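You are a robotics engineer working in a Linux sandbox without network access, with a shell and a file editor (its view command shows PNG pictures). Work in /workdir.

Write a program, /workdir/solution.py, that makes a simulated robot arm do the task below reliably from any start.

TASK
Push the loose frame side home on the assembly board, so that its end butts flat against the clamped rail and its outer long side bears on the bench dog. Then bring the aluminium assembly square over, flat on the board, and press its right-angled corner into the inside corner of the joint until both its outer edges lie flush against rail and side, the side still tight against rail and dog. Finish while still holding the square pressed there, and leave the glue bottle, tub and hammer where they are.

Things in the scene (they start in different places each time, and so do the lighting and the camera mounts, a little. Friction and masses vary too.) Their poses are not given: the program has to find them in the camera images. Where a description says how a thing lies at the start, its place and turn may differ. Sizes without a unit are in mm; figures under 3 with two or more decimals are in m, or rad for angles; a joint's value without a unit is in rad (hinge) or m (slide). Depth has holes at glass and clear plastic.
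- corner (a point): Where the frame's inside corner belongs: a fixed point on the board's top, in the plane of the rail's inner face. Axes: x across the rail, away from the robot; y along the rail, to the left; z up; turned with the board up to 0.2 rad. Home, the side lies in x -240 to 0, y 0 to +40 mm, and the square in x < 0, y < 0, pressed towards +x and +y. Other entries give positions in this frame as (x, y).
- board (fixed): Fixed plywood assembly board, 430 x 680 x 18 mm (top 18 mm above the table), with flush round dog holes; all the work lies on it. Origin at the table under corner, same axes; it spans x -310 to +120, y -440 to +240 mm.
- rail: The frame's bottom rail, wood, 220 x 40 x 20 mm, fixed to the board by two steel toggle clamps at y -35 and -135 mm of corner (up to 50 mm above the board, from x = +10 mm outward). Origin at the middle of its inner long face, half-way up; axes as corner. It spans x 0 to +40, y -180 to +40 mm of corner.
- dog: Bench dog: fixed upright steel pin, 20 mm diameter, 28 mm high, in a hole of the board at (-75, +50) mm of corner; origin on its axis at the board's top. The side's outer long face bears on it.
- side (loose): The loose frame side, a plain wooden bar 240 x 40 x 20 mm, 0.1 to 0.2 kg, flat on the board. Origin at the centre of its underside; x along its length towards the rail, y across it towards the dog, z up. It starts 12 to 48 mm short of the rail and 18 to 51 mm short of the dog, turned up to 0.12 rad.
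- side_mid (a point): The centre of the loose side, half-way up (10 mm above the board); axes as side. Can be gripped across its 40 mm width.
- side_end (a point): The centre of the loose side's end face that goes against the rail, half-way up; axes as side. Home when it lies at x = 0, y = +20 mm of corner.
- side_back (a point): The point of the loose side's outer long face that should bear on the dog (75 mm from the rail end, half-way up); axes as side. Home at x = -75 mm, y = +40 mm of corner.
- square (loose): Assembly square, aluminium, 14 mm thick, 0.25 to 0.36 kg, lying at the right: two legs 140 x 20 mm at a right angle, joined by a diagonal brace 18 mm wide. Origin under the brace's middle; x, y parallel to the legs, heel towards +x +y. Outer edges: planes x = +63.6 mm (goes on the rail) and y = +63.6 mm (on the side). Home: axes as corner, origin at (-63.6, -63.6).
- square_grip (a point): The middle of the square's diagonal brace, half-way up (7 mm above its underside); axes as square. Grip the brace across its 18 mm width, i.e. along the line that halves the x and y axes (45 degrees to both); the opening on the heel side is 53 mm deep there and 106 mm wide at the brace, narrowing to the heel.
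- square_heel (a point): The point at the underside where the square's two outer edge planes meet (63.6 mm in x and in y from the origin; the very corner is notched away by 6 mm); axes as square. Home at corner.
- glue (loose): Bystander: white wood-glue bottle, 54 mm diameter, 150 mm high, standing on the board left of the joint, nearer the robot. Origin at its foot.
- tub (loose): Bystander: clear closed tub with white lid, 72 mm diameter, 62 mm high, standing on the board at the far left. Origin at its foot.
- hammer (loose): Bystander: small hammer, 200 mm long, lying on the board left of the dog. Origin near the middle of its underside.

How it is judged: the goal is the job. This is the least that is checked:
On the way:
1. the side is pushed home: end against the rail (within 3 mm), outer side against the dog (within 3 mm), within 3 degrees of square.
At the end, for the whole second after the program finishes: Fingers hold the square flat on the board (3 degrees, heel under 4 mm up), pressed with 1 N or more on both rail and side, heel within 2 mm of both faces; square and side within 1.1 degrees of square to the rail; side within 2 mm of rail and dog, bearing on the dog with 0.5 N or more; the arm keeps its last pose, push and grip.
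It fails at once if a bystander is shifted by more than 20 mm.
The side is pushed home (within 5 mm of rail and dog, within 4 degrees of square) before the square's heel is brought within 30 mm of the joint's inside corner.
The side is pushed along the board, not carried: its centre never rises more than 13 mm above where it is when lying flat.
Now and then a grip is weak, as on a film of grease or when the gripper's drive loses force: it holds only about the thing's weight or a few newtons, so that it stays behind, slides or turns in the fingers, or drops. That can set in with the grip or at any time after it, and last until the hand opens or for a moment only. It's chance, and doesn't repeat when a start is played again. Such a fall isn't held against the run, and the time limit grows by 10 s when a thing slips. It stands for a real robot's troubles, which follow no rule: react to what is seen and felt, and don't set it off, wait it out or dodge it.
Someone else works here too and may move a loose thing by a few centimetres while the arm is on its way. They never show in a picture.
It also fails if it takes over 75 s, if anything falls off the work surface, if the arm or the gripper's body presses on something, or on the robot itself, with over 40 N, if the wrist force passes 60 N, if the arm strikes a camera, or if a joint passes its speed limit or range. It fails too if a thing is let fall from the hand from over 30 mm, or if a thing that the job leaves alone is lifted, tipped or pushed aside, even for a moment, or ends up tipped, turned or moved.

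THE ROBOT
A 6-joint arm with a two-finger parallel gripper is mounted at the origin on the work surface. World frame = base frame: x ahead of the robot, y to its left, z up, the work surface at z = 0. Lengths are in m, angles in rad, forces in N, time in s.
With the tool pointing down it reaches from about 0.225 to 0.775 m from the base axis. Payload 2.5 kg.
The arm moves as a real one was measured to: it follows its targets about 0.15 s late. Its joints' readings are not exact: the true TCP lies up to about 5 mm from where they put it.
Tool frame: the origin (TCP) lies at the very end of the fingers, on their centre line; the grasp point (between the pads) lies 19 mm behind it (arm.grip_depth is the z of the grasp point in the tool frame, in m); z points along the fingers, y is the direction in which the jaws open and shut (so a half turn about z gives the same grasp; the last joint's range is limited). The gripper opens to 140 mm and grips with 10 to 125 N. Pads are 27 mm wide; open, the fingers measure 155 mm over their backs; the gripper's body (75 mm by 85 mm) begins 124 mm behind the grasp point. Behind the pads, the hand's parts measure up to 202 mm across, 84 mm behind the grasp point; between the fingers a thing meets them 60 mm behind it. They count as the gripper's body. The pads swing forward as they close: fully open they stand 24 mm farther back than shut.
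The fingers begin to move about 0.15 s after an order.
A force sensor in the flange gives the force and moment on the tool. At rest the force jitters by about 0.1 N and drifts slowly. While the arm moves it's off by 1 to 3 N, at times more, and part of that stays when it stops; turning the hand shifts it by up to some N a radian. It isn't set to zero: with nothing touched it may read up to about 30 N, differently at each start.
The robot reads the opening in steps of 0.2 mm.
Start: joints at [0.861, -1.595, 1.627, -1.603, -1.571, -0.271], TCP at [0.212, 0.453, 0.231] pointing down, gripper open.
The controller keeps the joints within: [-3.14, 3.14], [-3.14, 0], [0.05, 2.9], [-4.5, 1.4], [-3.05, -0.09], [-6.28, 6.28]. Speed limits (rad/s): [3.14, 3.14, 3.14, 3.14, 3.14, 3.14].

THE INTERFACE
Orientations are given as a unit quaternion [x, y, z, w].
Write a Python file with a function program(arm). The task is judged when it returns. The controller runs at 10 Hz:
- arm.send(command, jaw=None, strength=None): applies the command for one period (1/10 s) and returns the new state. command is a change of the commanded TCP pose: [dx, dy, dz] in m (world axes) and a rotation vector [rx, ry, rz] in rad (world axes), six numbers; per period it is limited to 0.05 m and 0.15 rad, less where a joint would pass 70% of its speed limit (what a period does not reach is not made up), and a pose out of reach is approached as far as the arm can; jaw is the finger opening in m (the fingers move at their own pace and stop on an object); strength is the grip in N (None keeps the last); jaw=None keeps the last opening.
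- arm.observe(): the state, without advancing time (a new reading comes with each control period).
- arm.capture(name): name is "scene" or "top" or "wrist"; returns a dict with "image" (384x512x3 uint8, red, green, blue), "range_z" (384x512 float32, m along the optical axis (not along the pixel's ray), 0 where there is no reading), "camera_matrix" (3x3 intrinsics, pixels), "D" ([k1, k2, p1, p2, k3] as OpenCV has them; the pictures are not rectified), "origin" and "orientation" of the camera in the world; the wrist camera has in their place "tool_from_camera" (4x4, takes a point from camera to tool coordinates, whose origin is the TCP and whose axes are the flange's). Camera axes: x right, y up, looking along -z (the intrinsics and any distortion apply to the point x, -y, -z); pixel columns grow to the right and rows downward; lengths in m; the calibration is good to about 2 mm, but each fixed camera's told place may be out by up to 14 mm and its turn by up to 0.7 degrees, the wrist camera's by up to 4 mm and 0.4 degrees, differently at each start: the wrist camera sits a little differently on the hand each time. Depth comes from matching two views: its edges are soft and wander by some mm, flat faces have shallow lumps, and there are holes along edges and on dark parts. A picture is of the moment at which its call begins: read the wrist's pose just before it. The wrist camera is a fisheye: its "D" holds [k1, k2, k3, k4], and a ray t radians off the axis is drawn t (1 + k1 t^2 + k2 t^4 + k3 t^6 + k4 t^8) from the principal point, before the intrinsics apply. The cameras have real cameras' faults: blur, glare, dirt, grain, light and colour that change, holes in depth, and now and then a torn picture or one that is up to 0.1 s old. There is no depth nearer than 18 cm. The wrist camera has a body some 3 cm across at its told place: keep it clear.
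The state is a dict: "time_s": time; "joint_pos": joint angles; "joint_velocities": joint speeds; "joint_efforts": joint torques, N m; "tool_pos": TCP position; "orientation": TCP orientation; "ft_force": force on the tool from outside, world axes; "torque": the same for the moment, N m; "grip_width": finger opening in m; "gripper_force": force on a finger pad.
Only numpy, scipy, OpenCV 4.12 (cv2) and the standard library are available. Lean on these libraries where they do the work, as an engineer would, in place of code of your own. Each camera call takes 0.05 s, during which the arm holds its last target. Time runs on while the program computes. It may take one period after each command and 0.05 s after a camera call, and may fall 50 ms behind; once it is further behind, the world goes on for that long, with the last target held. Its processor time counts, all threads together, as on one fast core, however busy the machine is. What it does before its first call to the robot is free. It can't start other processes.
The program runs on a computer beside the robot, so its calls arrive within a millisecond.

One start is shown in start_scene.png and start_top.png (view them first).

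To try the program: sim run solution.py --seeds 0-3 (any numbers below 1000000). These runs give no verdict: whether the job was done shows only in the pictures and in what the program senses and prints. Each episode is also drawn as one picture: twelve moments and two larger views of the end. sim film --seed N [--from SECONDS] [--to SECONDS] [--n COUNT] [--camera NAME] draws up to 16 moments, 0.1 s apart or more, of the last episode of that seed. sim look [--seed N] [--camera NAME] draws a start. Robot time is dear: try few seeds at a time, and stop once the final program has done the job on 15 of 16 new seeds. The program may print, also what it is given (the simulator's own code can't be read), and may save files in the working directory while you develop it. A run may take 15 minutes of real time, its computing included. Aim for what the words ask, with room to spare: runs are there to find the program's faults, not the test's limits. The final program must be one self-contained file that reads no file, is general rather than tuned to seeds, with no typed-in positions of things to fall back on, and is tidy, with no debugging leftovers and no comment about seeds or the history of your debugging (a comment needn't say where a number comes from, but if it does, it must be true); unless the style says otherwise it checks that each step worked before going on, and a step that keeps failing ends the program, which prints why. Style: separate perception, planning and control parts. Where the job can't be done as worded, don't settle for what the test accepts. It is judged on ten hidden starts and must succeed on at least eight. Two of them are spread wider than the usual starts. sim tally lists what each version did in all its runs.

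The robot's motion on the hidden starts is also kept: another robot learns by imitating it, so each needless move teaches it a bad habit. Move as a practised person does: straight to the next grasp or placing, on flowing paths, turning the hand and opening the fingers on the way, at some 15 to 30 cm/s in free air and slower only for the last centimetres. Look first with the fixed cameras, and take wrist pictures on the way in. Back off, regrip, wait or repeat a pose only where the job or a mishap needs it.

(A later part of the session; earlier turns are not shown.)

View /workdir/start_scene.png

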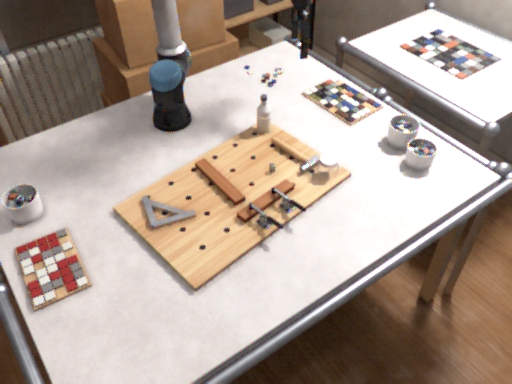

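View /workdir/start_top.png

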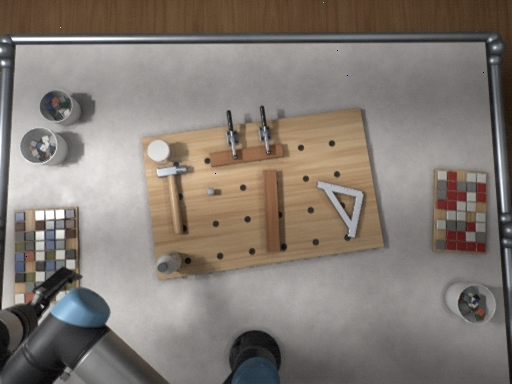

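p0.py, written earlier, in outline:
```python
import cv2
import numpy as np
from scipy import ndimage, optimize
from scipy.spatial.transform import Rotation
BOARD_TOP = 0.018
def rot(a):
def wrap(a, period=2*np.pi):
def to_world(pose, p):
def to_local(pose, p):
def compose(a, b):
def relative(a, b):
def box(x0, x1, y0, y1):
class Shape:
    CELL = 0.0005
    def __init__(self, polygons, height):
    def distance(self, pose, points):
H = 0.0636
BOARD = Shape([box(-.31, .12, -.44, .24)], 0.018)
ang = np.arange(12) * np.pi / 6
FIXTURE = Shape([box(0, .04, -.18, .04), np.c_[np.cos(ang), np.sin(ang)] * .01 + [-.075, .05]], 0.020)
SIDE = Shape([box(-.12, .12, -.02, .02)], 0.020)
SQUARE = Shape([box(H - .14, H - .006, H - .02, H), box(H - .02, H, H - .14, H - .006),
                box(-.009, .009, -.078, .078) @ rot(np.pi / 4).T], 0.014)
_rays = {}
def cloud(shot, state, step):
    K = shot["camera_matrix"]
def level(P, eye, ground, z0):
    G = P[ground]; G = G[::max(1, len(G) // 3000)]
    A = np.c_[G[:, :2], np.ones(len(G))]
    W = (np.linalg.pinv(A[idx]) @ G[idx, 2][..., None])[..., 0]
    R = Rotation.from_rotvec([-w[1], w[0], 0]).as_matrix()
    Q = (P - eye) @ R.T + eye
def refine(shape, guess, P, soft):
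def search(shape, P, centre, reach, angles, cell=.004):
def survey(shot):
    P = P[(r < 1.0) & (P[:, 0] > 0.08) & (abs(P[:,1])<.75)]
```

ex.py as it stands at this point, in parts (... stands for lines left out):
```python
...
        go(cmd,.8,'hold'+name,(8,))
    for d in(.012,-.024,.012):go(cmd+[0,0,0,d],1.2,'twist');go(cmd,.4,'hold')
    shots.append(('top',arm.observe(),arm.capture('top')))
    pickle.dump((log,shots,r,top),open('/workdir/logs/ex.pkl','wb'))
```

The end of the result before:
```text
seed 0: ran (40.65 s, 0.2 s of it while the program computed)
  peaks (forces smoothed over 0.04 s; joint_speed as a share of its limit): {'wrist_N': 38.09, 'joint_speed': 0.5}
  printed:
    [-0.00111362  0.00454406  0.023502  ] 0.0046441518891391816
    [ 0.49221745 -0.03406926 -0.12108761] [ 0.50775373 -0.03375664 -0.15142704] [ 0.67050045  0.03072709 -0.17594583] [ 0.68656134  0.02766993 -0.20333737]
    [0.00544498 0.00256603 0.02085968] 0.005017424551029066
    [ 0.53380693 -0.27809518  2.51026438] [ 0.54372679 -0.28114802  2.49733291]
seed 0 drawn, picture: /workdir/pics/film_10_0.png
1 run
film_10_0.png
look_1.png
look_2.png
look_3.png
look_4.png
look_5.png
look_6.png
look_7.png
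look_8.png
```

View /workdir/pics/film_10_0.png

```bash
cd /workdir; cat > v.py <<'E'
from p0 import *
import pickle
log,shots,r,top=pickle.load(open('logs/ex.pkl','rb'))
np.set_printoptions(precision=1,suppress=True,linewidth=200)
ims=[];hs=[]
for tag,s,c in shots:
    if tag=='top':continue
    im=c['image'][...,::-1].copy();cv2.putText(im,f"{tag} {s['time_s']:.1f}",(5,20),0,.6,(0,0,255),2);ims.append(im)
    z=c['range_z'];P,eye=cloud(c,s,1);h=np.zeros(z.shape);h[z>0]=P[:,2]-.023
    col=cv2.applyColorMap(np.uint8(np.clip((h+.01)/.04,0,1)*255),cv2.COLORMAP_TURBO);col[z==0]=0;hs.append(col)
print(len(ims))
def mont(L,n):
    L=L+[L[0]*0]*(-len(L)%n);return np.vstack([np.hstack(L[i:i+n]) for i in range(0,len(L),n)])
L=[x for p in zip(ims,hs) for x in p]
cv2.imwrite('m.png',mont([x for i in (0,2,4,6,7,10,11,12) for x in (ims[i],hs[i])],4))
cv2.imwrite('m2.png',mont([x for i in (13,15,16,17,18,20,21,22) for x in (ims[i],hs[i])],4))
R=rot(r['board'][2]);f0=log[0][2]['ft_force'];t0=log[0][2]['torque']
for i,(tag,c,s) in enumerate(log):
    if tag in('over','tosq') and i%3: continue
    f=s['ft_force']-f0;e=(s['tool_pos']-c[:3])*1e3
    M=Rotation.from_quat(s['orientation']).as_matrix()
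    print(f"{s['time_s']:.1f} {tag:6}",np.r_[c[:2]@R,c[2]]*1e3,np.r_[e[:2]@R,e[2]],f"{c[3]*57.3:.2f} {wrap(np.arctan2(M[1,0],M[0,0])-c[3])*57.3:.2f}",np.r_[f[:2]@R,f[2]],np.round((s['torque']-t0)*100),f"{s['grip_width']*1e3:.1f} {s['gripper_force']:.0f}")
E
python3 v.py > o.txt; head -c 29000 o.txt
```

View /workdir/m.png

View /workdir/m2.png

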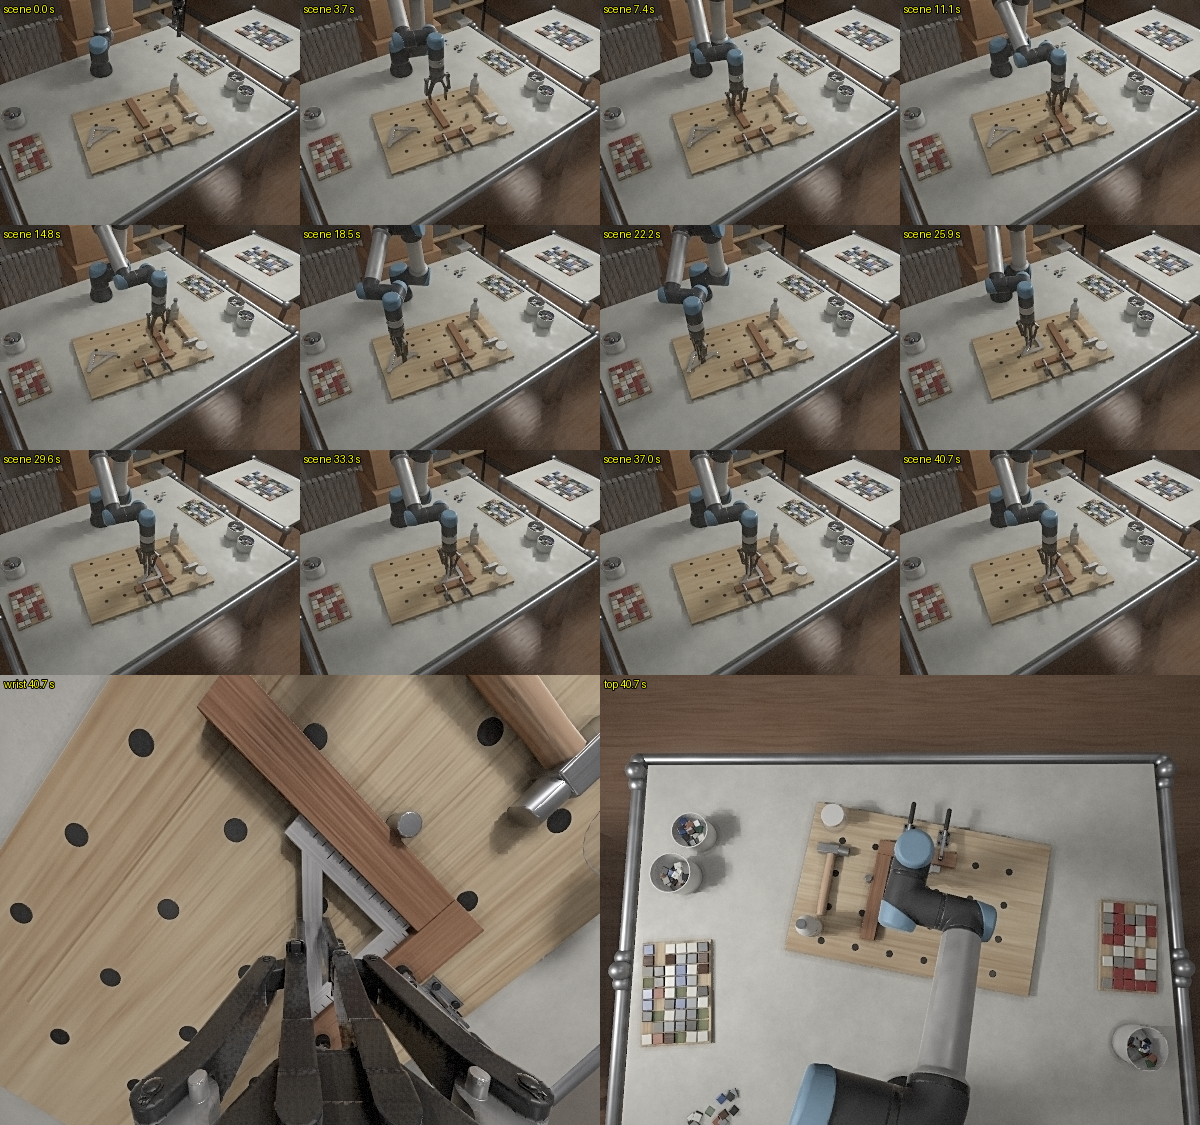

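```text
23
0.3 over   [118.5 484.3 231.1] [-1.6  1.8  0.1] 64.52 0.31 [0. 0. 0.] [0. 0. 0.] 140.0 0
0.7 over   [143.2 457.6 229.7] [-14.   15.2   0.8] 59.82 2.68 [-0.7  0.8 -0.2] [ 5.  4. -1.] 81.3 0
0.9 over   [190.8 406.5 227.1] [-24.1  26.6   1.4] 50.80 4.67 [ 0.1 -1.1 -0.8] [ 2.  0. -0.] 80.1 0
1.2 over   [253.  339.5 223.7] [-30.3  33.9   1.8] 38.98 5.92 [ 1.2 -0.5 -0.2] [-4. -3. -1.] 80.1 0
1.6 over   [322.  265.3 220. ] [-32.9  37.1   1.9] 25.89 6.42 [ 2.5 -0.4 -0.1] [-8. -5. -1.] 80.1 0
1.9 over   [389.6 192.6 216.3] [-31.8  36.    1.9] 13.05 6.18 [ 4.7 -1.9 -0.8] [-16.  -8.  -1.] 80.1 0
2.1 over   [447.9 130.  213.1] [-26.9  30.2   1.6] 2.00 5.19 [ 4.  -2.4 -0.9] [-20.  -8.  -0.] 80.1 0
2.5 over   [488.7  86.  210.8] [-16.8  18.5   1. ] -5.75 3.22 [ 4.7 -3.9 -0.5] [-21.  -5.   0.] 80.1 0
2.8 over   [504.1  69.5 210. ] [-5.2  5.6  0.2] -8.68 0.99 [ 6.2 -4.5 -0.9] [-30.  -9.   1.] 80.1 0
2.9 down   [504.1  69.5 207.2] [-1.7  1.9  2.6] -8.68 0.33 [ 6.1 -4.8  0.1] [-27.  -7.   1.] 80.1 0
3.0 down   [504.1  69.5 199.6] [-0.4  0.5  8. ] -8.68 0.09 [ 5.5 -5.1  0.5] [-23.  -6.   1.] 80.1 0
3.1 down   [504.1  69.5 188.1] [ 0.   0.1 13.8] -8.68 0.03 [ 5.9 -3.8  0.9] [-22.  -5.   0.] 80.1 0
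3.2 down   [504.1  69.5 173.7] [ 0.2  0.  18.7] -8.68 0.01 [ 5.3 -5.   0.6] [-23.  -4.   0.] 80.1 0
3.4 down   [504.1  69.5 157.3] [ 0.1 -0.  18.8] -8.68 0.00 [ 5.5 -5.3  1.1] [-23.  -4.   1.] 80.1 0
3.5 down   [504.1  69.5 140. ] [ 0.4 -0.  23.4] -8.68 0.00 [ 5.2 -4.6  1.2] [-21.  -4.   1.] 80.1 0
3.5 down   [504.1  69.5 122.7] [ 0.4 -0.  24.8] -8.68 0.00 [ 6.  -5.1 -0.4] [-22.  -4.   1.] 80.1 0
3.6 down   [504.1  69.5 106.3] [ 0.3 -0.  24.3] -8.68 -0.00 [ 5.1 -4.6 -0.4] [-22.  -5.   1.] 80.1 0
3.8 down   [504.1  69.5  91.9] [ 0.1 -0.  18. ] -8.68 -0.00 [ 5.8 -4.8  0.7] [-23.  -4.   0.] 80.1 0
3.9 down   [504.1  69.5  80.4] [ 0.2 -0.  17.5] -8.68 -0.00 [ 5.8 -5.  -0.7] [-22.  -4.   1.] 80.1 0
4.0 down   [504.1  69.5  72.8] [ 0.1 -0.  13.5] -8.68 -0.00 [ 4.7 -4.2 -0.5] [-22.  -3.   1.] 80.1 0
4.1 down   [504.1  69.5  70. ] [-0.1  0.   7.4] -8.68 -0.00 [ 5.7 -4.9 -0.6] [-21.  -4.   0.] 80.1 0
4.2 wait   [504.1  69.5  70. ] [-0.1  0.   1.3] -8.68 -0.00 [ 5.8 -4.6 -0. ] [-22.  -5.   0.] 80.1 0
4.3 wait   [504.1  69.5  70. ] [-0.   0.   0.3] -8.68 -0.00 [ 5.7 -4.7 -0.1] [-23.  -5.   0.] 80.1 0
4.5 wait   [504.1  69.5  70. ] [-0.  -0.   0.1] -8.68 -0.00 [ 5.6 -4.4 -0.2] [-22.  -4.  -1.] 80.1 0
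4.5 wait   [504.1  69.5  70. ] [-0. -0.  0.] -8.68 -0.00 [ 5.6 -4.4  0. ] [-22.  -5.   0.] 80.1 0
4.7 wait   [504.1  69.5  70. ] [-0. -0.  0.] -8.68 -0.00 [ 5.7 -4.3 -0.1] [-23.  -3.   1.] 80.1 0
4.8 down2  [503.5  69.3  68.1] [0.6 0.1 1.8] -8.60 -0.06 [ 5.7 -4.5 -0.1] [-23.  -5.   1.] 80.1 0
4.9 down2  [501.7  68.9  63. ] [1.9 0.4 5.4] -8.41 -0.21 [ 5.9 -4.5  0.3] [-22.  -6.  -0.] 80.1 0
5.0 down2  [499.3  68.4  55.8] [3.1 0.7 8.8] -8.13 -0.33 [ 5.9 -4.7  0.5] [-23.  -6.   1.] 80.1 0
5.1 down2  [496.5  67.8  47.5] [ 3.8  0.8 11. ] -7.81 -0.42 [ 5.1 -4.6 -0.3] [-23.  -6.  -0.] 80.1 0
5.2 down2  [493.8  67.1  39.2] [ 4.1  0.9 11.8] -7.49 -0.45 [ 5.7 -5.1 -0.4] [-22.  -5.   0.] 80.1 0
5.3 down2  [491.3  66.6  32. ] [3.  0.7 8.9] -7.21 -0.35 [ 5.8 -4.   0.8] [-22.  -7.   0.] 80.1 0
5.5 down2  [489.6  66.2  26.9] [2.8 0.6 8.2] -7.01 -0.32 [ 5.4 -4.6  0.2] [-23.  -4.   0.] 80.1 0
5.5 down2  [489.  66.  25.] [1.6 0.4 4.8] -6.94 -0.19 [ 5.6 -4.3  0.4] [-23.  -3.  -0.] 80.1 0
5.7 grip   [489.  66.  25.] [0.5 0.1 1.6] -6.94 -0.07 [ 5.1 -4.3  0.1] [-22.  -4.   1.] 80.1 0
5.8 grip   [489.  66.  25.] [0.1 0.  0.4] -6.94 -0.02 [ 5.8 -4.6 -0.3] [-23.  -6.   0.] 70.0 0
5.8 grip   [489.  66.  25.] [0.  0.  0.1] -6.94 -0.01 [ 5.7 -4.4 -0.2] [-22.  -6.  -0.] 45.2 0
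6.0 grip   [489.  66.  25.] [0.3 0.1 0.4] -6.94 0.00 [ 4.2 -3.9  7.3] [18. 47. -1.] 37.4 51
6.0 grip   [489.  66.  25.] [0.3 0.1 0.4] -6.94 0.00 [ 4.  -4.   7.5] [20. 48. -1.] 37.4 51
6.2 grip   [489.  66.  25.] [0.3 0.1 0.4] -6.94 0.00 [ 4.3 -3.9  7.2] [20. 49. -2.] 37.4 51
6.2 grip   [489.  66.  25.] [0.3 0.1 0.4] -6.94 0.00 [ 3.9 -3.7  7.4] [20. 48. -2.] 37.4 51
6.3 grip   [489.  66.  25.] [0.3 0.1 0.4] -6.94 0.00 [ 4.  -3.7  7.6] [22. 49. -2.] 37.4 51
6.5 grip   [489.  66.  25.] [0.3 0.1 0.4] -6.94 0.00 [ 3.9 -3.8  7.4] [21. 49. -2.] 37.4 51
6.5 grip   [489.  66.  25.] [0.3 0.1 0.4] -6.94 0.00 [ 4.1 -3.8  7.4] [21. 49. -2.] 37.4 51
6.7 grip   [489.  66.  25.] [0.3 0.1 0.4] -6.94 0.00 [ 3.9 -3.9  7.2] [21. 49. -2.] 37.4 51
6.8 grip   [489.  66.  25.] [0.3 0.1 0.4] -6.94 0.00 [ 4.2 -3.6  7.7] [21. 48. -1.] 37.4 51
6.8 grip   [489.  66.  25.] [0.3 0.1 0.4] -6.94 0.00 [ 4.2 -3.8  7.5] [21. 48. -2.] 37.4 51
7.0 grip   [489.  66.  25.] [0.3 0.1 0.4] -6.94 0.00 [ 3.9 -3.7  7.5] [21. 48. -2.] 37.4 51
7.1 grip   [489.  66.  25.] [0.3 0.1 0.4] -6.94 0.00 [ 4.  -3.6  7.4] [22. 48. -1.] 37.4 51
7.2 slide  [489.4  67.4  25. ] [-0.1 -1.2  0.4] -7.00 0.06 [ 3.  -4.8  8.3] [-9. 89.  1.] 37.4 51
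7.3 slide  [490.6  71.3  25. ] [-1.  -4.4  0.4] -7.17 0.16 [ 4.  -7.7  6.6] [-97.  72.   4.] 37.4 51
7.4 slide  [492.4  77.3  25. ] [-1.8 -7.6  0.4] -7.43 0.29 [ 4.2 -8.   6.9] [-105.   59.    3.] 37.4 51
7.5 slide  [494.8  85.   25. ] [ -2.6 -10.3   0.4] -7.76 0.41 [ 4.2 -8.   6.6] [-103.   58.    3.] 37.4 51
7.6 slide  [497.6  94.   25. ] [ -3.3 -12.6   0.4] -8.16 0.51 [ 4.3 -7.8  5.9] [-104.   57.    3.] 37.4 51
7.7 slide  [500.7 104.   25. ] [ -3.9 -14.2   0.4] -8.60 0.58 [ 4.2 -7.5  5.1] [-95.  53.   3.] 37.4 51
7.8 slide  [503.9 114.6  25. ] [ -4.2 -15.4   0.4] -9.06 0.64 [ 4.5 -7.2  5.7] [-96.  53.   3.] 37.4 51
8.0 slide  [507.2 125.4  25. ] [ -3.6 -13.3   0.4] -9.53 0.56 [ 3.9 -8.1  6.6] [-106.   60.    4.] 37.4 51
8.1 slide  [510.5 136.   25. ] [ -4.1 -15.2   0.5] -9.99 0.63 [ 4.2 -7.5  5.5] [-101.   55.    3.] 37.4 51
8.2 slide  [513.6 146.   25. ] [ -4.1 -15.2   0.5] -10.43 0.63 [ 3.8 -8.4  6.2] [-100.   55.    3.] 37.4 51
8.2 slide  [516.4 155.   25. ] [ -3.8 -14.3   0.5] -10.82 0.59 [ 4.6 -8.6  6.7] [-102.   57.    3.] 37.4 51
8.3 slide  [518.7 162.8  25. ] [ -3.3 -12.6   0.5] -11.16 0.53 [ 4.  -9.   7.4] [-104.   57.    3.] 37.4 51
8.4 slide  [520.6 168.7  25. ] [ -2.6 -10.4   0.5] -11.42 0.43 [ 3.9 -8.2  7.5] [-104.   59.    4.] 37.4 51
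8.6 slide  [521.8 172.6  25. ] [-1.7 -7.6  0.6] -11.59 0.31 [ 4.2 -8.6  8. ] [-113.   68.    3.] 37.4 51
8.7 slide  [522.2 174.   25. ] [-0.7 -4.3  0.6] -11.65 0.17 [ 4.4 -9.4  8. ] [-116.   67.    3.] 37.4 51
8.8 wait   [522.2 174.   25. ] [ 0.1 -1.7  0.6] -11.65 0.05 [ 4.4 -8.5  8.4] [-119.   69.    3.] 37.4 51
8.8 wait   [522.2 174.   25. ] [ 0.4 -0.8  0.6] -11.65 0.01 [ 4.2 -8.8  8.4] [-124.   68.    4.] 37.4 51
8.9 wait   [522.2 174.   25. ] [ 0.5 -0.5  0.6] -11.65 -0.01 [ 3.8 -8.9  8.6] [-123.   69.    4.] 37.4 51
9.1 wait   [522.2 174.   25. ] [ 0.5 -0.4  0.6] -11.65 -0.01 [ 4.1 -9.1  8.4] [-123.   69.    4.] 37.4 51
9.2 wait   [522.2 174.   25. ] [ 0.5 -0.4  0.6] -11.65 -0.01 [ 4.1 -9.1  8.5] [-123.   70.    5.] 37.4 51
9.3 pushx  [522.7 174.   25. ] [ 0.  -0.4  0.6] -11.65 -0.02 [ 3.2 -9.2  9.4] [-120.  101.    4.] 37.4 51
9.4 pushx  [523.2 174.   25. ] [-0.3 -0.3  0.6] -11.65 -0.01 [ 2.  -8.1 10.3] [-76. 135.   2.] 37.4 51
9.5 pushx  [523.7 174.   25. ] [-0.4 -0.2  0.6] -11.65 -0.01 [ 0.7 -7.2 10.8] [-42. 157.   2.] 37.4 51
9.6 pushx  [524.2 174.   25. ] [-0.5 -0.1  0.6] -11.65 -0.00 [ 0.8 -6.6 11.5] [-18. 163.   2.] 37.4 51
9.7 pushx  [524.7 174.   25. ] [-0.5  0.   0.6] -11.65 0.00 [ 0.4 -6.1 11.4] [ -3. 164.   1.] 37.4 51
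9.8 pushx  [525.2 174.   25. ] [-0.6  0.1  0.6] -11.65 0.00 [ 0.3 -5.5 11.2] [  7. 165.   2.] 37.4 51
9.9 pushx  [525.7 174.   25. ] [-0.6  0.1  0.6] -11.65 0.01 [ 0.1 -5.3 11.3] [ 13. 163.   1.] 37.4 51
10.0 pushx  [526.2 174.   25. ] [-0.6  0.1  0.6] -11.65 0.01 [ 0.4 -5.4 11.4] [ 14. 165.   0.] 37.4 51
10.1 pushx  [526.7 174.   25. ] [-0.6  0.1  0.6] -11.65 0.01 [ 0.3 -5.3 11.6] [ 17. 163.   1.] 37.4 51
10.2 pushx  [527.2 174.   25. ] [-0.6  0.1  0.6] -11.65 0.01 [ 0.2 -5.2 11.5] [ 18. 163.   1.] 37.4 51
10.3 pushx  [527.7 174.   25. ] [-0.6  0.2  0.6] -11.65 0.01 [ 0.4 -5.3 11.7] [ 18. 162.   1.] 37.4 51
10.4 pushx  [528.2 174.   25. ] [-0.6  0.2  0.6] -11.65 0.01 [ 0.1 -5.  11.5] [ 19. 163.   0.] 37.4 51
10.5 pushx  [528.7 174.   25. ] [-0.6  0.2  0.6] -11.65 0.01 [ 0.3 -4.8 11.7] [ 19. 163.   0.] 37.4 51
10.6 pushx  [529.2 174.   25. ] [-0.6  0.2  0.6] -11.65 0.01 [ 0.5 -4.8 11.9] [ 20. 164.   1.] 37.4 51
10.7 pushx  [529.7 174.   25. ] [-0.6  0.2  0.6] -11.65 0.01 [ 0.5 -4.8 11.6] [ 19. 162.   0.] 37.4 51
10.8 pushx  [530.2 174.   25. ] [-0.6  0.2  0.6] -11.65 0.01 [ 0.  -5.  11.5] [ 20. 165.   1.] 37.4 51
10.9 pushx  [530.7 174.   25. ] [-0.6  0.2  0.6] -11.65 0.01 [ 0.3 -4.7 11.8] [ 20. 163.   0.] 37.4 51
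11.0 pushx  [531.2 174.   25. ] [-0.6  0.2  0.6] -11.65 0.01 [ 0.4 -4.7 11.2] [ 20. 163.   1.] 37.4 51
11.1 pushx  [531.7 174.   25. ] [-0.8  0.2  0.6] -11.65 0.01 [-3.9 -5.6 15.5] [ 36. 299.   1.] 37.4 52
11.2 pushx  [532.2 174.   25. ] [-1.1  0.2  0.6] -11.65 0.01 [-8.8 -5.7 19.6] [ 52. 457.  -1.] 37.4 52
11.3 holdx  [532.2 174.   25. ] [-1.   0.2  0.6] -11.65 0.02 [-12.8  -6.3  23. ] [ 64. 585.  -0.] 37.4 52
11.4 holdx  [532.2 174.   25. ] [-1.   0.2  0.6] -11.65 0.02 [-14.2  -6.6  24. ] [ 66. 627.  -2.] 37.4 52
11.5 holdx  [532.2 174.   25. ] [-1.   0.2  0.6] -11.65 0.02 [-14.6  -6.4  23.8] [ 67. 637.  -2.] 37.4 52
11.6 holdx  [532.2 174.   25. ] [-1.   0.2  0.6] -11.65 0.02 [-14.6  -6.6  23.9] [ 67. 640.  -2.] 37.4 52
11.7 holdx  [532.2 174.   25. ] [-1.   0.2  0.6] -11.65 0.02 [-14.6  -6.6  23.6] [ 67. 640.  -3.] 37.4 52
11.8 holdx  [532.2 174.   25. ] [-1.   0.2  0.6] -11.65 0.02 [-14.3  -6.4  24.1] [ 67. 641.  -1.] 37.4 52
11.9 holdx  [532.2 174.   25. ] [-1.   0.2  0.6] -11.65 0.02 [-14.5  -6.6  23.8] [ 68. 642.  -2.] 37.4 52
12.0 holdx  [532.2 174.   25. ] [-1.   0.2  0.6] -11.65 0.02 [-14.6  -6.5  24.1] [ 68. 642.  -2.] 37.4 52
12.2 pushy  [532.2 174.5  25. ] [-1.  -0.2  0.6] -11.65 0.02 [-14.6  -6.9  24.1] [ 56. 647.  -1.] 37.4 52
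12.2 pushy  [532.2 175.   25. ] [-1.  -0.6  0.6] -11.65 0.02 [-15.1  -8.6  24.7] [  2. 675.  -1.] 37.4 52
12.3 pushy  [532.2 175.5  25. ] [-1.  -1.   0.6] -11.65 0.01 [-15.4 -11.4  25. ] [-74. 702.   2.] 37.4 52
12.4 pushy  [532.2 176.   25. ] [-1.  -1.4  0.6] -11.65 -0.00 [-16.1 -14.2  26. ] [-156.  735.    4.] 37.4 52
12.6 pushy  [532.2 176.5  25. ] [-1.  -1.8  0.6] -11.65 -0.01 [-16.4 -16.8  26.6] [-237.  766.    5.] 37.4 53
12.7 holdy  [532.2 176.5  25. ] [-1.  -1.6  0.7] -11.65 -0.03 [-16.6 -18.5  27.1] [-295.  789.    0.] 37.4 53
12.8 holdy  [532.2 176.5  25. ] [-1.  -1.6  0.7] -11.65 -0.03 [-17.  -19.2  27.2] [-310.  798.   -4.] 37.4 53
12.8 holdy  [532.2 176.5  25. ] [-1.  -1.5  0.7] -11.65 -0.04 [-17.  -19.2  27.1] [-313.  801.   -5.] 37.4 53
12.9 holdy  [532.2 176.5  25. ] [-1.  -1.5  0.7] -11.65 -0.04 [-17.1 -19.2  27. ] [-314.  801.   -5.] 37.4 53
13.1 holdy  [532.2 176.5  25. ] [-1.  -1.5  0.7] -11.65 -0.04 [-16.9 -19.2  27.1] [-314.  801.   -4.] 37.4 53
13.2 holdy  [532.2 176.5  25. ] [-1.  -1.5  0.7] -11.65 -0.04 [-16.7 -19.2  27.1] [-314.  801.   -5.] 37.4 53
13.2 holdy  [532.2 176.5  25. ] [-1.  -1.5  0.7] -11.65 -0.04 [-16.9 -19.2  27.3] [-314.  802.   -5.] 37.4 53
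13.3 holdy  [532.2 176.5  25. ] [-1.  -1.5  0.7] -11.65 -0.04 [-16.8 -19.2  27.3] [-313.  801.   -5.] 37.4 53
13.5 open   [532.2 176.5  25. ] [-1.  -1.5  0.7] -11.65 -0.04 [-16.7 -19.2  27.1] [-314.  801.   -4.] 37.4 53
13.6 open   [532.2 176.5  25. ] [-0.5 -0.5  0.3] -11.65 -0.02 [ 6.1 -4.3 -0.2] [-15. -20.   1.] 47.3 0
13.7 open   [532.2 176.5  25. ] [ 0.  -0.   0.1] -11.65 -0.00 [ 5.6 -5.2 -0.4] [-24.  -3.  -0.] 64.8 0
13.8 open   [532.2 176.5  25. ] [ 0. -0.  0.] -11.65 -0.00 [ 5.3 -5.4 -0.3] [-25.  -3.   1.] 65.0 0
13.9 open   [532.2 176.5  25. ] [ 0. -0.  0.] -11.65 -0.00 [ 5.4 -5.3 -0.2] [-24.  -2.   1.] 65.0 0
14.0 open   [532.2 176.5  25. ] [ 0.  0. -0.] -11.65 0.00 [ 5.6 -5.1 -0.4] [-24.  -3.   1.] 65.0 0
14.1 open   [532.2 176.5  25. ] [-0.  0.  0.] -11.65 -0.00 [ 5.3 -5.2 -0.1] [-25.  -4.   0.] 65.0 0
14.2 open   [532.2 176.5  25. ] [-0.  0. -0.] -11.65 -0.00 [ 5.6 -5.1 -0.4] [-25.  -3.   1.] 65.0 0
14.3 open   [532.2 176.5  25. ] [ 0. -0.  0.] -11.65 -0.00 [ 5.6 -5.  -0.3] [-24.  -3.   0.] 65.0 0
14.4 open   [532.2 176.5  25. ] [-0.  0. -0.] -11.65 -0.00 [ 5.6 -5.2 -0.5] [-25.  -4.   1.] 65.0 0
14.5 up     [532.2 176.5  28. ] [-0.1 -0.  -2.8] -11.65 -0.00 [ 5.4 -4.9 -0.5] [-24.  -3.   1.] 65.0 0
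14.6 up     [532.2 176.5  35.9] [-0.1 -0.  -8.5] -11.65 -0.00 [ 5.5 -4.7 -1.1] [-24.  -2.   1.] 65.0 0
14.7 up     [532.2 176.5  47.1] [ -0.1  -0.  -13.8] -11.65 -0.00 [ 5.7 -4.8 -1.5] [-25.  -3.   1.] 65.0 0
14.8 up     [532.2 176.5  60. ] [ -0.   -0.  -17.3] -11.65 -0.00 [ 5.5 -5.  -0.8] [-24.  -3.   1.] 65.0 0
14.9 up     [532.2 176.5  72.9] [  0.1   0.  -18.4] -11.65 -0.00 [ 5.1 -5.3 -1.3] [-24.  -4.   1.] 65.0 0
15.0 up     [532.2 176.5  84.1] [  0.2   0.  -17.3] -11.65 -0.00 [ 5.2 -5.2 -1. ] [-23.  -3.   2.] 65.0 0
15.1 up     [532.2 176.5  92. ] [  0.2   0.  -13.7] -11.65 -0.00 [ 5.3 -4.1  0.1] [-23.  -3.   1.] 65.0 0
15.2 up     [532.2 176.5  95. ] [ 0.2  0.  -7.7] -11.65 -0.00 [ 5.7 -5.2 -0.1] [-23.  -5.   1.] 65.0 0
15.3 tosq   [532.6 174.   95. ] [-0.2  2.2 -1.3] -12.16 0.45 [ 5.7 -4.9 -0.6] [-21.  -3.   0.] 65.0 0
15.7 tosq   [538.1 140.9  94.5] [-3.1 18.8  0.3] -18.96 3.84 [ 6.6 -5.  -0.7] [-14.  -4.   1.] 45.1 0
15.9 tosq   [548.3  80.1  93.6] [-4.9 31.3  0.5] -31.45 6.40 [ 5.7 -4.8 -0.5] [-21.  -2.   2.] 45.1 0
16.2 tosq   [560.8   5.5  92.5] [-5.7 37.   0.6] -46.79 7.58 [ 6.2 -7.8 -0.4] [-26.   1.   2.] 45.1 0
16.6 tosq   [573.2 -69.2  91.4] [-5.5 36.   0.6] -62.12 7.37 [ 4.3 -8.4 -0.5] [-30.   5.   4.] 45.1 0
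16.9 tosq   [ 583.4 -130.    90.5] [-3.6 22.6  0.3] -74.61 4.66 [ 5.1 -9.  -0.3] [-26.  10.   4.] 45.1 0
17.2 tosq   [ 588.9 -163.1   90. ] [-2.1 13.3  0.2] -81.41 2.75 [  4.1 -11.2  -0.6] [-37.  13.   5.] 45.1 0
17.4 down   [ 589.3 -165.6   87.4] [-0.2  1.2  2.4] -81.92 0.27 [  3.1 -11.   -0.2] [-34.  14.   3.] 45.1 0
17.6 down   [ 589.3 -165.6   80.9] [0.  0.3 7. ] -81.92 0.08 [  3.3 -10.5  -0.4] [-32.  14.   5.] 45.1 0
17.6 down   [ 589.3 -165.6   72.5] [ 0.1  0.  10.6] -81.92 0.02 [  3.3 -10.6  -0.2] [-32.  14.   3.] 45.1 0
17.8 down   [ 589.3 -165.6   64.1] [ 0.1 -0.  11.9] -81.92 0.01 [  3.1 -10.8   0.1] [-31.  13.   4.] 45.1 0
17.9 down   [ 589.3 -165.6   57.6] [-0.   0.   8.3] -81.92 0.00 [  3.4 -10.3  -0.1] [-31.  13.   4.] 45.1 0
18.0 down   [ 589.3 -165.6   55. ] [-0.   0.   5.6] -81.92 0.00 [  3.1 -10.4  -0. ] [-31.  13.   4.] 45.1 0
18.1 wait   [ 589.3 -165.6   55. ] [-0.1  0.   1.9] -81.92 -0.00 [  3.3 -11.   -0.3] [-31.  14.   5.] 45.1 0
18.2 wait   [ 589.3 -165.6   55. ] [-0.1  0.   0.5] -81.92 -0.00 [  3.3 -10.9  -0.3] [-30.  12.   4.] 45.1 0
18.3 wait   [ 589.3 -165.6   55. ] [-0.   0.   0.1] -81.92 -0.00 [  3.8 -10.9   0.1] [-31.  12.   4.] 45.1 0
18.4 wait   [ 589.3 -165.6   55. ] [-0. -0.  0.] -81.92 -0.00 [  3.6 -10.9  -0.1] [-32.  12.   4.] 45.1 0
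18.5 wait   [ 589.3 -165.6   55. ] [-0.  0.  0.] -81.92 -0.00 [  3.4 -11.2   0.1] [-31.  13.   4.] 45.1 0
18.6 down2  [ 588.9 -165.5   53.8] [ 0.4 -0.   1.1] -81.89 -0.03 [  3.4 -10.7  -0.1] [-32.  13.   3.] 45.1 0
18.8 down2  [ 587.7 -165.4   50.5] [ 1.3 -0.1  3.5] -81.80 -0.09 [  3.5 -11.    0.3] [-32.  12.   4.] 45.1 0
18.9 down2  [ 586.  -165.2   45.8] [ 2.  -0.2  5.7] -81.68 -0.14 [  3.4 -10.7   0.2] [-31.  12.   4.] 45.1 0
18.9 down2  [ 584.1 -165.1   40.5] [ 2.6 -0.3  7.1] -81.55 -0.18 [  3.8 -10.6  -0.1] [-32.  11.   3.] 45.1 0
19.1 down2  [ 582.2 -164.9   35.2] [ 2.8 -0.3  7.6] -81.41 -0.19 [  3.9 -11.2   0.2] [-30.  11.   3.] 45.1 0
19.1 down2  [ 580.6 -164.7   30.5] [ 2.6 -0.3  7.1] -81.29 -0.18 [  3.6 -11.2   0.1] [-30.  13.   4.] 45.1 0
19.2 down2  [ 579.4 -164.6   27.2] [ 2.  -0.2  5.6] -81.21 -0.15 [  2.9 -10.8   0. ] [-30.  12.   4.] 45.1 0
19.4 down2  [ 579.  -164.6   26. ] [ 1.1 -0.1  3.2] -81.18 -0.08 [  3.3 -11.1  -0.8] [-30.  15.   4.] 45.1 0
19.4 pushz  [ 579.  -164.6   25.5] [ 0.4 -0.   1.5] -81.18 -0.03 [  3.1 -10.7  -0. ] [-30.  14.   5.] 45.1 0
19.6 pushz  [ 579.  -164.6   25. ] [0.1 0.  0.9] -81.18 -0.01 [  3.6 -10.8  -0.3] [-31.  11.   4.] 45.1 0
19.6 pushz  [ 579.  -164.6   24.5] [ 0.  -0.   0.8] -81.18 -0.00 [  3.6 -10.5   0.2] [-31.  12.   4.] 45.1 0
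19.8 pushz  [ 579.  -164.6   24. ] [ 0.  -0.   0.7] -81.18 -0.00 [  3.5 -10.8   0.1] [-31.  11.   4.] 45.1 0
19.9 pushz  [ 579.  -164.6   23.5] [ 0.  -0.   0.7] -81.18 -0.00 [  3.4 -10.8   0.1] [-30.  12.   5.] 45.1 0
19.9 pushz  [ 579.  -164.6   23. ] [-0.   0.   0.7] -81.18 -0.00 [  3.4 -10.9   0.4] [-30.  12.   5.] 45.1 0
20.1 pushz  [ 579.  -164.6   22.5] [0.  0.  0.7] -81.18 -0.00 [  3.3 -10.7  -0. ] [-30.  13.   4.] 45.1 0
20.1 pushz  [ 579.  -164.6   22. ] [-0.  -0.   0.7] -81.18 -0.00 [  3.8 -10.8   0.4] [-30.  12.   5.] 45.1 0
20.2 pushz  [ 579.  -164.6   21.5] [ 0.  -0.   0.7] -81.18 -0.00 [  3.4 -10.6   0.2] [-30.  12.   4.] 45.1 0
20.4 pushz  [ 579.  -164.6   21. ] [-0.   0.   0.7] -81.18 -0.00 [  3.5 -10.7   0.1] [-31.  12.   4.] 45.1 0
20.4 pushz  [ 579.  -164.6   20.5] [0.  0.  0.7] -81.18 -0.00 [  3.5 -10.7   0.2] [-30.  13.   4.] 45.1 0
20.6 pushz  [ 579.  -164.6   20. ] [ 0.  -0.   0.7] -81.18 -0.00 [  3.6 -10.9  -0. ] [-31.  12.   4.] 45.1 0
20.6 pushz  [ 579.  -164.6   19.5] [-0.   0.   0.7] -81.18 -0.00 [  3.7 -10.7   0.1] [-31.  12.   4.] 45.1 0
20.8 pushz  [ 579.  -164.6   19. ] [-0.   0.   0.7] -81.18 -0.00 [  3.7 -10.7   0.2] [-30.  11.   4.] 45.1 0
20.9 pushz  [ 579.  -164.6   18.5] [ 0.  -0.   0.9] -81.18 0.00 [ 0.4 -9.3  7.8] [39. 98.  3.] 45.1 4
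20.9 holdz  [ 579.  -164.6   18.5] [ 0.1 -0.   0.9] -81.18 0.00 [-2.1 -7.7 13.4] [ 99. 184.   3.] 45.1 7
21.1 holdz  [ 579.  -164.6   18.5] [ 0.1 -0.   0.8] -81.18 0.01 [-2.7 -7.6 14.7] [114. 208.   3.] 45.1 7
21.1 holdz  [ 579.  -164.6   18.5] [ 0.1 -0.   0.8] -81.18 0.01 [-2.8 -7.3 14.8] [118. 214.   2.] 45.1 7
21.2 holdz  [ 579.  -164.6   18.5] [ 0.1 -0.   0.8] -81.18 0.01 [-3.  -7.5 14.8] [119. 215.   3.] 45.1 7
21.4 holdz  [ 579.  -164.6   18.5] [ 0.1 -0.   0.8] -81.18 0.01 [-3.  -7.6 14.9] [120. 216.   3.] 45.1 7
21.4 upz    [ 579.  -164.6   19.8] [ 0.1 -0.  -0.4] -81.18 0.01 [-1.  -8.4 10.3] [ 74. 159.   3.] 45.1 5
21.6 upz    [ 579.  -164.6   22.2] [-0.   0.  -2.5] -81.18 0.00 [  3.  -10.4  -0.2] [-31.  12.   4.] 45.1 0
21.6 upz    [ 579.  -164.6   23.5] [-0.   0.  -2.3] -81.18 -0.00 [  3.4 -10.2  -0.3] [-29.  14.   4.] 45.1 0
21.8 grip   [ 579.  -164.6   23.5] [ 0.  -0.  -0.8] -81.18 -0.00 [  3.3 -10.   -0.6] [-30.  12.   4.] 45.1 0
21.9 grip   [ 579.  -164.6   23.5] [ 0.  -0.  -0.2] -81.18 0.00 [  3.8 -10.6  -0.3] [-31.  13.   4.] 35.0 0
21.9 grip   [ 579.  -164.6   23.5] [ 0.3 -0.1  0.3] -81.18 0.00 [  5.  -10.5  -0.2] [-33. -16.   3.] 14.8 51
22.1 grip   [ 579.  -164.6   23.5] [ 0.3 -0.1  0.3] -81.18 0.00 [  4.  -10.5   2.1] [-31.  -3.   4.] 14.9 52
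22.1 grip   [ 579.  -164.6   23.5] [ 0.3 -0.1  0.3] -81.18 0.00 [  3.8 -10.4   1.8] [-32.  -5.   4.] 14.9 52
22.2 grip   [ 579.  -164.6   23.5] [ 0.3 -0.1  0.3] -81.18 0.00 [  4.1 -10.7   1.7] [-32.  -4.   4.] 14.9 52
22.4 grip   [ 579.  -164.6   23.5] [ 0.3 -0.1  0.3] -81.18 0.00 [  4.1 -10.2   1.8] [-33.  -5.   3.] 14.9 52
22.4 grip   [ 579.  -164.6   23.5] [ 0.3 -0.1  0.3] -81.18 0.00 [  4.2 -10.5   1.9] [-32.  -5.   5.] 14.9 52
22.6 grip   [ 579.  -164.6   23.5] [ 0.3 -0.1  0.3] -81.18 0.00 [  4.1 -10.6   1.6] [-33.  -5.   5.] 14.9 52
22.6 grip   [ 579.  -164.6   23.5] [ 0.3 -0.1  0.3] -81.18 0.00 [  4.2 -10.6   2. ] [-33.  -4.   5.] 14.9 52
22.8 grip   [ 579.  -164.6   23.5] [ 0.3 -0.1  0.3] -81.18 0.00 [  4.2 -10.4   1.8] [-32.  -5.   4.] 14.9 52
22.9 grip   [ 579.  -164.6   23.5] [ 0.3 -0.1  0.3] -81.18 0.00 [  4.2 -10.3   1.8] [-33.  -5.   5.] 14.9 52
23.0 upz    [ 579.  -164.6   23.8] [ 0.3 -0.1  0. ] -81.18 0.00 [  4.6 -10.7   0.9] [-42. -16.   4.] 14.8 52
23.1 upz    [ 579.  -164.6   24.2] [ 0.1 -0.1 -0.4] -81.18 0.00 [  4.  -10.6  -1.1] [-43.  -4.   5.] 14.8 51
23.2 upz    [ 579.  -164.6   24.5] [-0.1  0.  -0.6] -81.18 0.00 [  3.3 -10.7  -2.7] [-35.   7.   7.] 14.8 51
23.3 slide  [ 578.8 -163.9   24.5] [ 0.  -0.5 -0.4] -81.76 0.52 [  3.4 -10.5  -3.4] [-30.   7.   4.] 14.8 51
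23.4 slide  [ 578.2 -162.    24.5] [ 0.4 -1.9 -0.3] -83.45 1.73 [  3.5 -10.9  -3.3] [-33.   7.   5.] 14.8 51
23.5 slide  [ 577.2 -158.9   24.5] [ 0.9 -3.5 -0.3] -86.15 3.15 [  3.3 -10.7  -3.6] [-34.   7.   4.] 14.8 51
23.6 slide  [ 576.  -154.8   24.5] [ 1.4 -5.1 -0.3] -89.79 4.55 [  3.8 -11.4  -3.2] [-35.   6.   4.] 14.8 51
23.7 slide  [ 574.4 -149.7   24.5] [ 1.8 -6.6 -0.3] -94.28 5.85 [  2.  -11.9  -2.9] [-34.   9.   3.] 14.8 51
23.8 slide  [ 572.6 -143.7   24.5] [ 2.3 -7.9 -0.3] -99.54 7.04 [  3.2 -11.3  -3.4] [-34.  11.   5.] 14.8 51
23.9 slide  [ 570.5 -137.    24.5] [ 2.7 -9.1 -0.3] -105.47 8.10 [  2.5 -11.7  -3.4] [-33.  12.   5.] 14.8 51
24.0 slide  [ 568.2 -129.6   24.5] [  3.  -10.2  -0.3] -112.00 9.05 [  1.3 -12.6  -3.2] [-34.  12.   5.] 14.8 51
24.1 slide  [ 565.7 -121.6   24.5] [  3.3 -11.1  -0.3] -119.04 9.86 [  0.8 -11.6  -3.2] [-32.  14.   5.] 14.8 51
24.2 slide  [ 563.1 -113.1   24.5] [  3.6 -11.9  -0.3] -126.51 10.56 [  0.4 -12.2  -3.1] [-32.  15.   4.] 14.8 51
24.3 slide  [ 560.4 -104.2   24.5] [  3.8 -12.5  -0.2] -134.32 11.12 [  0.1 -12.2  -3.5] [-30.  18.   5.] 14.8 51
24.4 slide  [557.6 -95.1  24.5] [  3.9 -13.   -0.2] -142.38 11.57 [ -1.3 -12.   -3.5] [-29.  19.   5.] 14.8 51
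24.5 slide  [554.7 -85.7  24.5] [  4.  -13.4  -0.2] -150.61 11.89 [ -1.9 -12.8  -3.4] [-26.  21.   4.] 14.8 51
24.6 slide  [551.8 -76.3  24.5] [  4.1 -13.6  -0.2] -158.92 12.08 [ -2.6 -11.5  -2.3] [-25.  23.   4.] 14.8 51
24.8 slide  [548.9 -66.8  24.5] [  3.4 -11.3  -0.2] -167.24 10.10 [ -4.  -11.7  -3.6] [-27.  24.   6.] 14.8 51
24.9 slide  [546.  -57.5  24.5] [  3.9 -12.9  -0.2] -175.47 11.42 [ -3.4 -10.6  -3.8] [-24.  24.   5.] 14.8 51
24.9 slide  [543.2 -48.3  24.5] [  4.  -13.2  -0.2] -183.53 11.72 [-4.2 -9.7 -3.6] [-19.  24.   5.] 14.8 51
25.1 slide  [540.5 -39.5  24.5] [  3.9 -13.   -0.2] -191.34 11.56 [-4.5 -9.  -3.6] [-15.  24.   4.] 14.8 51
25.1 slide  [537.9 -31.   24.5] [  3.8 -12.6  -0.2] -198.80 11.17 [-5.3 -9.1 -3.1] [-13.  24.   4.] 14.8 51
25.2 slide  [535.4 -23.   24.5] [  3.6 -12.   -0.2] -205.84 10.63 [-3.9 -9.  -2.8] [-11.  24.   4.] 14.8 51
25.4 slide  [533.1 -15.6  24.5] [  3.3 -11.2  -0.2] -212.37 9.96 [-6.5 -7.5 -3. ] [-9. 23.  3.] 14.8 51
25.4 slide  [531.1  -8.9  24.5] [  3.  -10.3  -0.2] -218.31 9.16 [-5.5 -6.3 -3.5] [-7. 23.  3.] 14.8 51
25.6 slide  [529.2  -2.9  24.5] [ 2.7 -9.2 -0.2] -223.56 8.23 [-4.7 -6.1 -3.7] [-7. 21.  2.] 14.8 51
25.6 slide  [527.6   2.2  24.5] [ 2.3 -8.1 -0.2] -228.05 7.18 [-5.2 -5.1 -3.4] [-4. 21.  3.] 14.8 51
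25.8 slide  [526.4   6.3  24.5] [ 1.9 -6.7 -0.2] -231.70 6.01 [-5.5 -4.6 -2.2] [-3. 21.  2.] 14.8 51
25.9 slide  [525.4   9.4  24.5] [ 1.4 -5.2 -0.2] -234.40 4.71 [-4.7 -4.7 -3.1] [-2. 20.  3.] 14.8 51
25.9 slide  [524.8  11.3  24.5] [ 0.9 -3.6 -0.2] -236.09 3.28 [-4.4 -3.8 -2.7] [-2. 18.  1.] 14.8 51
26.1 slide  [524.6  12.   24.5] [ 0.4 -1.9 -0.2] -236.67 1.74 [-4.8 -4.  -2.9] [ 0. 19.  2.] 14.8 51
26.2 slide  [526.2  14.2  24.5] [-1.5 -2.3 -0.2] -236.67 0.33 [-5.  -4.5 -3.6] [-6. 21.  3.] 14.8 51
26.3 slide  [530.3  20.2  24.5] [-4.6 -6.3 -0.2] -236.67 0.09 [-5.  -4.1 -3.8] [-10.  26.   1.] 14.8 51
26.4 slide  [536.5  29.   24.5] [ -7.6 -10.6  -0.3] -236.67 0.02 [-4.8 -4.8 -3.1] [-10.  27.   2.] 14.8 51
26.5 slide  [544.   39.6  24.5] [ -9.9 -14.   -0.2] -236.67 -0.01 [-5.4 -4.  -2.7] [-9. 26.  2.] 14.8 51
26.6 slide  [552.1  51.3  24.5] [-11.3 -16.2  -0.2] -236.67 -0.01 [-5.6 -4.  -2.7] [-8. 23.  2.] 14.8 51
26.8 slide  [560.2  62.9  24.5] [ -9.9 -14.   -0.2] -236.67 0.01 [-5.1 -4.8 -3.5] [-10.  25.   2.] 14.8 51
26.9 slide  [567.7  73.6  24.5] [-10.8 -15.4  -0.2] -236.67 -0.00 [-6.4 -4.1 -3.4] [-7. 21.  2.] 14.8 51
26.9 slide  [573.8  82.4  24.5] [ -9.8 -14.   -0.2] -236.67 -0.00 [-5.  -3.7 -3.3] [ 0. 16.  2.] 14.8 51
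27.1 slide  [578.   88.3  24.5] [ -7.6 -10.7  -0.2] -236.67 0.01 [-4.8 -3.8 -3.1] [ 2. 11.  2.] 14.8 51
27.1 slide  [579.5  90.5  24.5] [-4.3 -5.9 -0.2] -236.67 0.01 [-4.2 -3.5 -3.1] [ 4. 10.  2.] 14.8 51
27.2 wait   [579.5  90.5  24.5] [-1.6 -2.  -0.3] -236.67 0.01 [-4.3 -3.7 -3.6] [-2. 15.  0.] 14.8 51
27.4 wait   [579.5  90.5  24.5] [-0.7 -0.6 -0.3] -236.67 0.01 [-4.7 -4.3 -3.5] [-22.  27.   6.] 14.8 51
27.4 wait   [579.5  90.5  24.5] [-0.4 -0.2 -0.3] -236.67 0.00 [-5.  -4.4 -3.1] [-24.  26.   6.] 14.8 51
27.6 wait   [579.5  90.5  24.5] [-0.3 -0.1 -0.3] -236.67 0.00 [-5.1 -4.4 -3.1] [-24.  29.   6.] 14.8 51
27.6 wait   [579.5  90.5  24.5] [-0.3 -0.1 -0.3] -236.67 -0.00 [-4.9 -4.4 -3.2] [-24.  29.   7.] 14.8 51
27.8 pushx  [580.   90.5  24.5] [-0.7 -0.1 -0.3] -236.67 -0.00 [-5.  -4.3 -3.1] [-25.  30.   6.] 14.8 51
27.9 pushx  [580.5  90.5  24.5] [-0.9 -0.1 -0.3] -236.67 -0.00 [-5.1 -4.5 -3.1] [-27.  31.   7.] 14.8 51
28.0 pushx  [581.   90.5  24.5] [-1.  -0.1 -0.3] -236.67 -0.00 [-5.1 -4.2 -3.1] [-24.  29.   6.] 14.8 51
28.1 pushx  [581.5  90.5  24.5] [-1.  -0.1 -0.3] -236.67 -0.00 [-5.  -4.2 -2.9] [-23.  30.   5.] 14.8 51
28.2 pushx  [582.   90.5  24.5] [-1.  -0.1 -0.3] -236.67 -0.00 [-5.3 -4.2 -3.4] [-22.  30.   6.] 14.8 51
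28.3 pushx  [582.5  90.5  24.5] [-1.  -0.1 -0.3] -236.67 -0.00 [-5.3 -3.9 -3. ] [-22.  29.   6.] 14.8 51
28.4 pushx  [583.   90.5  24.5] [-1.  -0.1 -0.3] -236.67 -0.00 [-5.2 -4.2 -2.9] [-22.  31.   6.] 14.8 51
28.5 pushx  [583.5  90.5  24.5] [-1.  -0.1 -0.3] -236.67 -0.00 [-5.2 -4.4 -3.1] [-22.  30.   7.] 14.8 51
28.6 pushx  [584.   90.5  24.5] [-1.  -0.1 -0.3] -236.67 -0.00 [-4.9 -3.9 -3.2] [-21.  29.   6.] 14.8 51
28.7 pushx  [584.5  90.5  24.5] [-1.  -0.1 -0.3] -236.67 -0.00 [-5.  -4.1 -2.9] [-21.  30.   5.] 14.8 51
28.8 pushx  [585.   90.5  24.5] [-1.  -0.1 -0.3] -236.67 -0.00 [-5.  -3.9 -3. ] [-21.  29.   5.] 14.8 51
28.9 pushx  [585.5  90.5  24.5] [-1.  -0.1 -0.3] -236.67 -0.00 [-5.2 -4.2 -2.9] [-21.  30.   6.] 14.8 51
29.0 pushx  [586.   90.5  24.5] [-1.  -0.1 -0.3] -236.67 -0.00 [-4.8 -3.9 -2.8] [-21.  30.   6.] 14.8 51
29.1 pushx  [586.5  90.5  24.5] [-1.  -0.1 -0.3] -236.67 -0.00 [-5.3 -4.  -2.8] [-20.  30.   6.] 14.8 51
29.2 pushx  [587.   90.5  24.5] [-1.  -0.1 -0.3] -236.67 -0.00 [-5.2 -4.3 -2.8] [-22.  31.   7.] 14.8 51
29.3 pushx  [587.5  90.5  24.5] [-1.  -0.1 -0.3] -236.67 -0.00 [-5.2 -4.  -3.1] [-21.  30.   6.] 14.8 51
29.4 pushx  [588.   90.5  24.5] [-1.  -0.1 -0.3] -236.67 -0.00 [-5.3 -4.2 -2.9] [-22.  29.   6.] 14.8 51
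29.5 pushx  [588.5  90.5  24.5] [-1.  -0.1 -0.3] -236.67 -0.00 [-5.4 -3.6 -2.8] [-21.  30.   6.] 14.8 51
29.6 pushx  [589.   90.5  24.5] [-1.  -0.1 -0.3] -236.67 -0.00 [-5.4 -4.  -3.1] [-21.  30.   6.] 14.8 51
29.7 pushx  [589.5  90.5  24.5] [-1.  -0.1 -0.3] -236.67 -0.00 [-5.1 -4.  -3.4] [-21.  30.   6.] 14.8 51
29.8 pushx  [590.   90.5  24.5] [-1.  -0.1 -0.3] -236.67 -0.00 [-5.5 -4.  -2.9] [-20.  30.   5.] 14.8 51
29.9 pushx  [590.5  90.5  24.5] [-1.  -0.1 -0.3] -236.67 -0.00 [-5.4 -3.7 -3.2] [-20.  29.   5.] 14.8 51
30.0 pushx  [591.   90.5  24.5] [-1.  -0.1 -0.3] -236.67 -0.00 [-5.4 -3.9 -3.2] [-20.  30.   5.] 14.8 51
30.1 pushx  [591.5  90.5  24.5] [-1.  -0.1 -0.3] -236.67 -0.00 [-5.3 -4.1 -2.6] [-21.  30.   7.] 14.8 51
30.2 pushx  [592.   90.5  24.5] [-1.  -0.1 -0.3] -236.67 -0.00 [-5.3 -4.  -3. ] [-21.  30.   6.] 14.8 51
30.3 pushx  [592.5  90.5  24.5] [-1.  -0.1 -0.3] -236.67 -0.00 [-5.2 -3.9 -2.9] [-21.  30.   6.] 14.8 51
30.4 pushx  [593.   90.5  24.5] [-1.  -0.1 -0.3] -236.67 -0.00 [-5.1 -3.8 -2.8] [-20.  30.   6.] 14.8 51
30.5 pushx  [593.5  90.5  24.5] [-1.  -0.1 -0.3] -236.67 -0.00 [-5.2 -3.8 -2.8] [-18.  37.   7.] 14.8 51
30.6 pushx  [594.   90.5  24.5] [-1.3 -0.1 -0.4] -236.67 0.00 [-8.3 -4.7 -1.3] [-15. 137.  14.] 14.8 51
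30.7 pushx  [594.5  90.5  24.5] [-1.5 -0.2 -0.5] -236.67 0.01 [-11.5  -4.9  -0.2] [-18. 228.  22.] 14.8 51
30.8 pushx  [595.   90.5  24.5] [-1.8 -0.2 -0.5] -236.67 0.01 [-14.4  -5.7   1. ] [-21. 322.  32.] 14.8 52
30.9 holdx  [595.   90.5  24.5] [-1.6 -0.3 -0.6] -236.67 0.01 [-17.1  -6.2   3.4] [-19. 415.  39.] 14.8 52
31.0 holdx  [595.   90.5  24.5] [-1.6 -0.3 -0.6] -236.67 0.02 [-18.3  -6.6   4.2] [-18. 450.  43.] 14.8 52
31.1 holdx  [595.   90.5  24.5] [-1.6 -0.3 -0.6] -236.67 0.02 [-18.5  -6.4   4.5] [-18. 459.  43.] 14.8 52
31.2 holdx  [595.   90.5  24.5] [-1.6 -0.3 -0.6] -236.67 0.02 [-18.4  -6.4   4.3] [-17. 461.  44.] 14.8 52
31.3 holdx  [595.   90.5  24.5] [-1.6 -0.3 -0.6] -236.67 0.02 [-18.7  -6.5   4.6] [-18. 463.  43.] 14.8 52
31.4 holdx  [595.   90.5  24.5] [-1.6 -0.3 -0.6] -236.67 0.02 [-18.5  -6.5   4.3] [-18. 462.  43.] 14.8 52
31.5 holdx  [595.   90.5  24.5] [-1.6 -0.3 -0.6] -236.67 0.02 [-18.4  -6.4   4.2] [-18. 462.  43.] 14.8 52
31.6 holdx  [595.   90.5  24.5] [-1.6 -0.3 -0.6] -236.67 0.02 [-18.4  -6.6   4.2] [-17. 462.  44.] 14.8 52
31.8 pushy  [595.   91.   24.5] [-1.6 -0.8 -0.6] -236.67 0.02 [-18.7  -6.8   4.1] [-34. 466.  45.] 14.8 52
31.9 pushy  [595.   91.5  24.5] [-1.5 -1.2 -0.6] -236.67 0.01 [-18.6  -8.5   4.3] [-98. 478.  44.] 14.8 52
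31.9 pushy  [595.   92.   24.5] [-1.5 -1.5 -0.6] -236.67 0.00 [-18.7  -9.5   4. ] [-117.  480.   48.] 14.8 52
32.0 pushy  [595.   92.5  24.5] [
```

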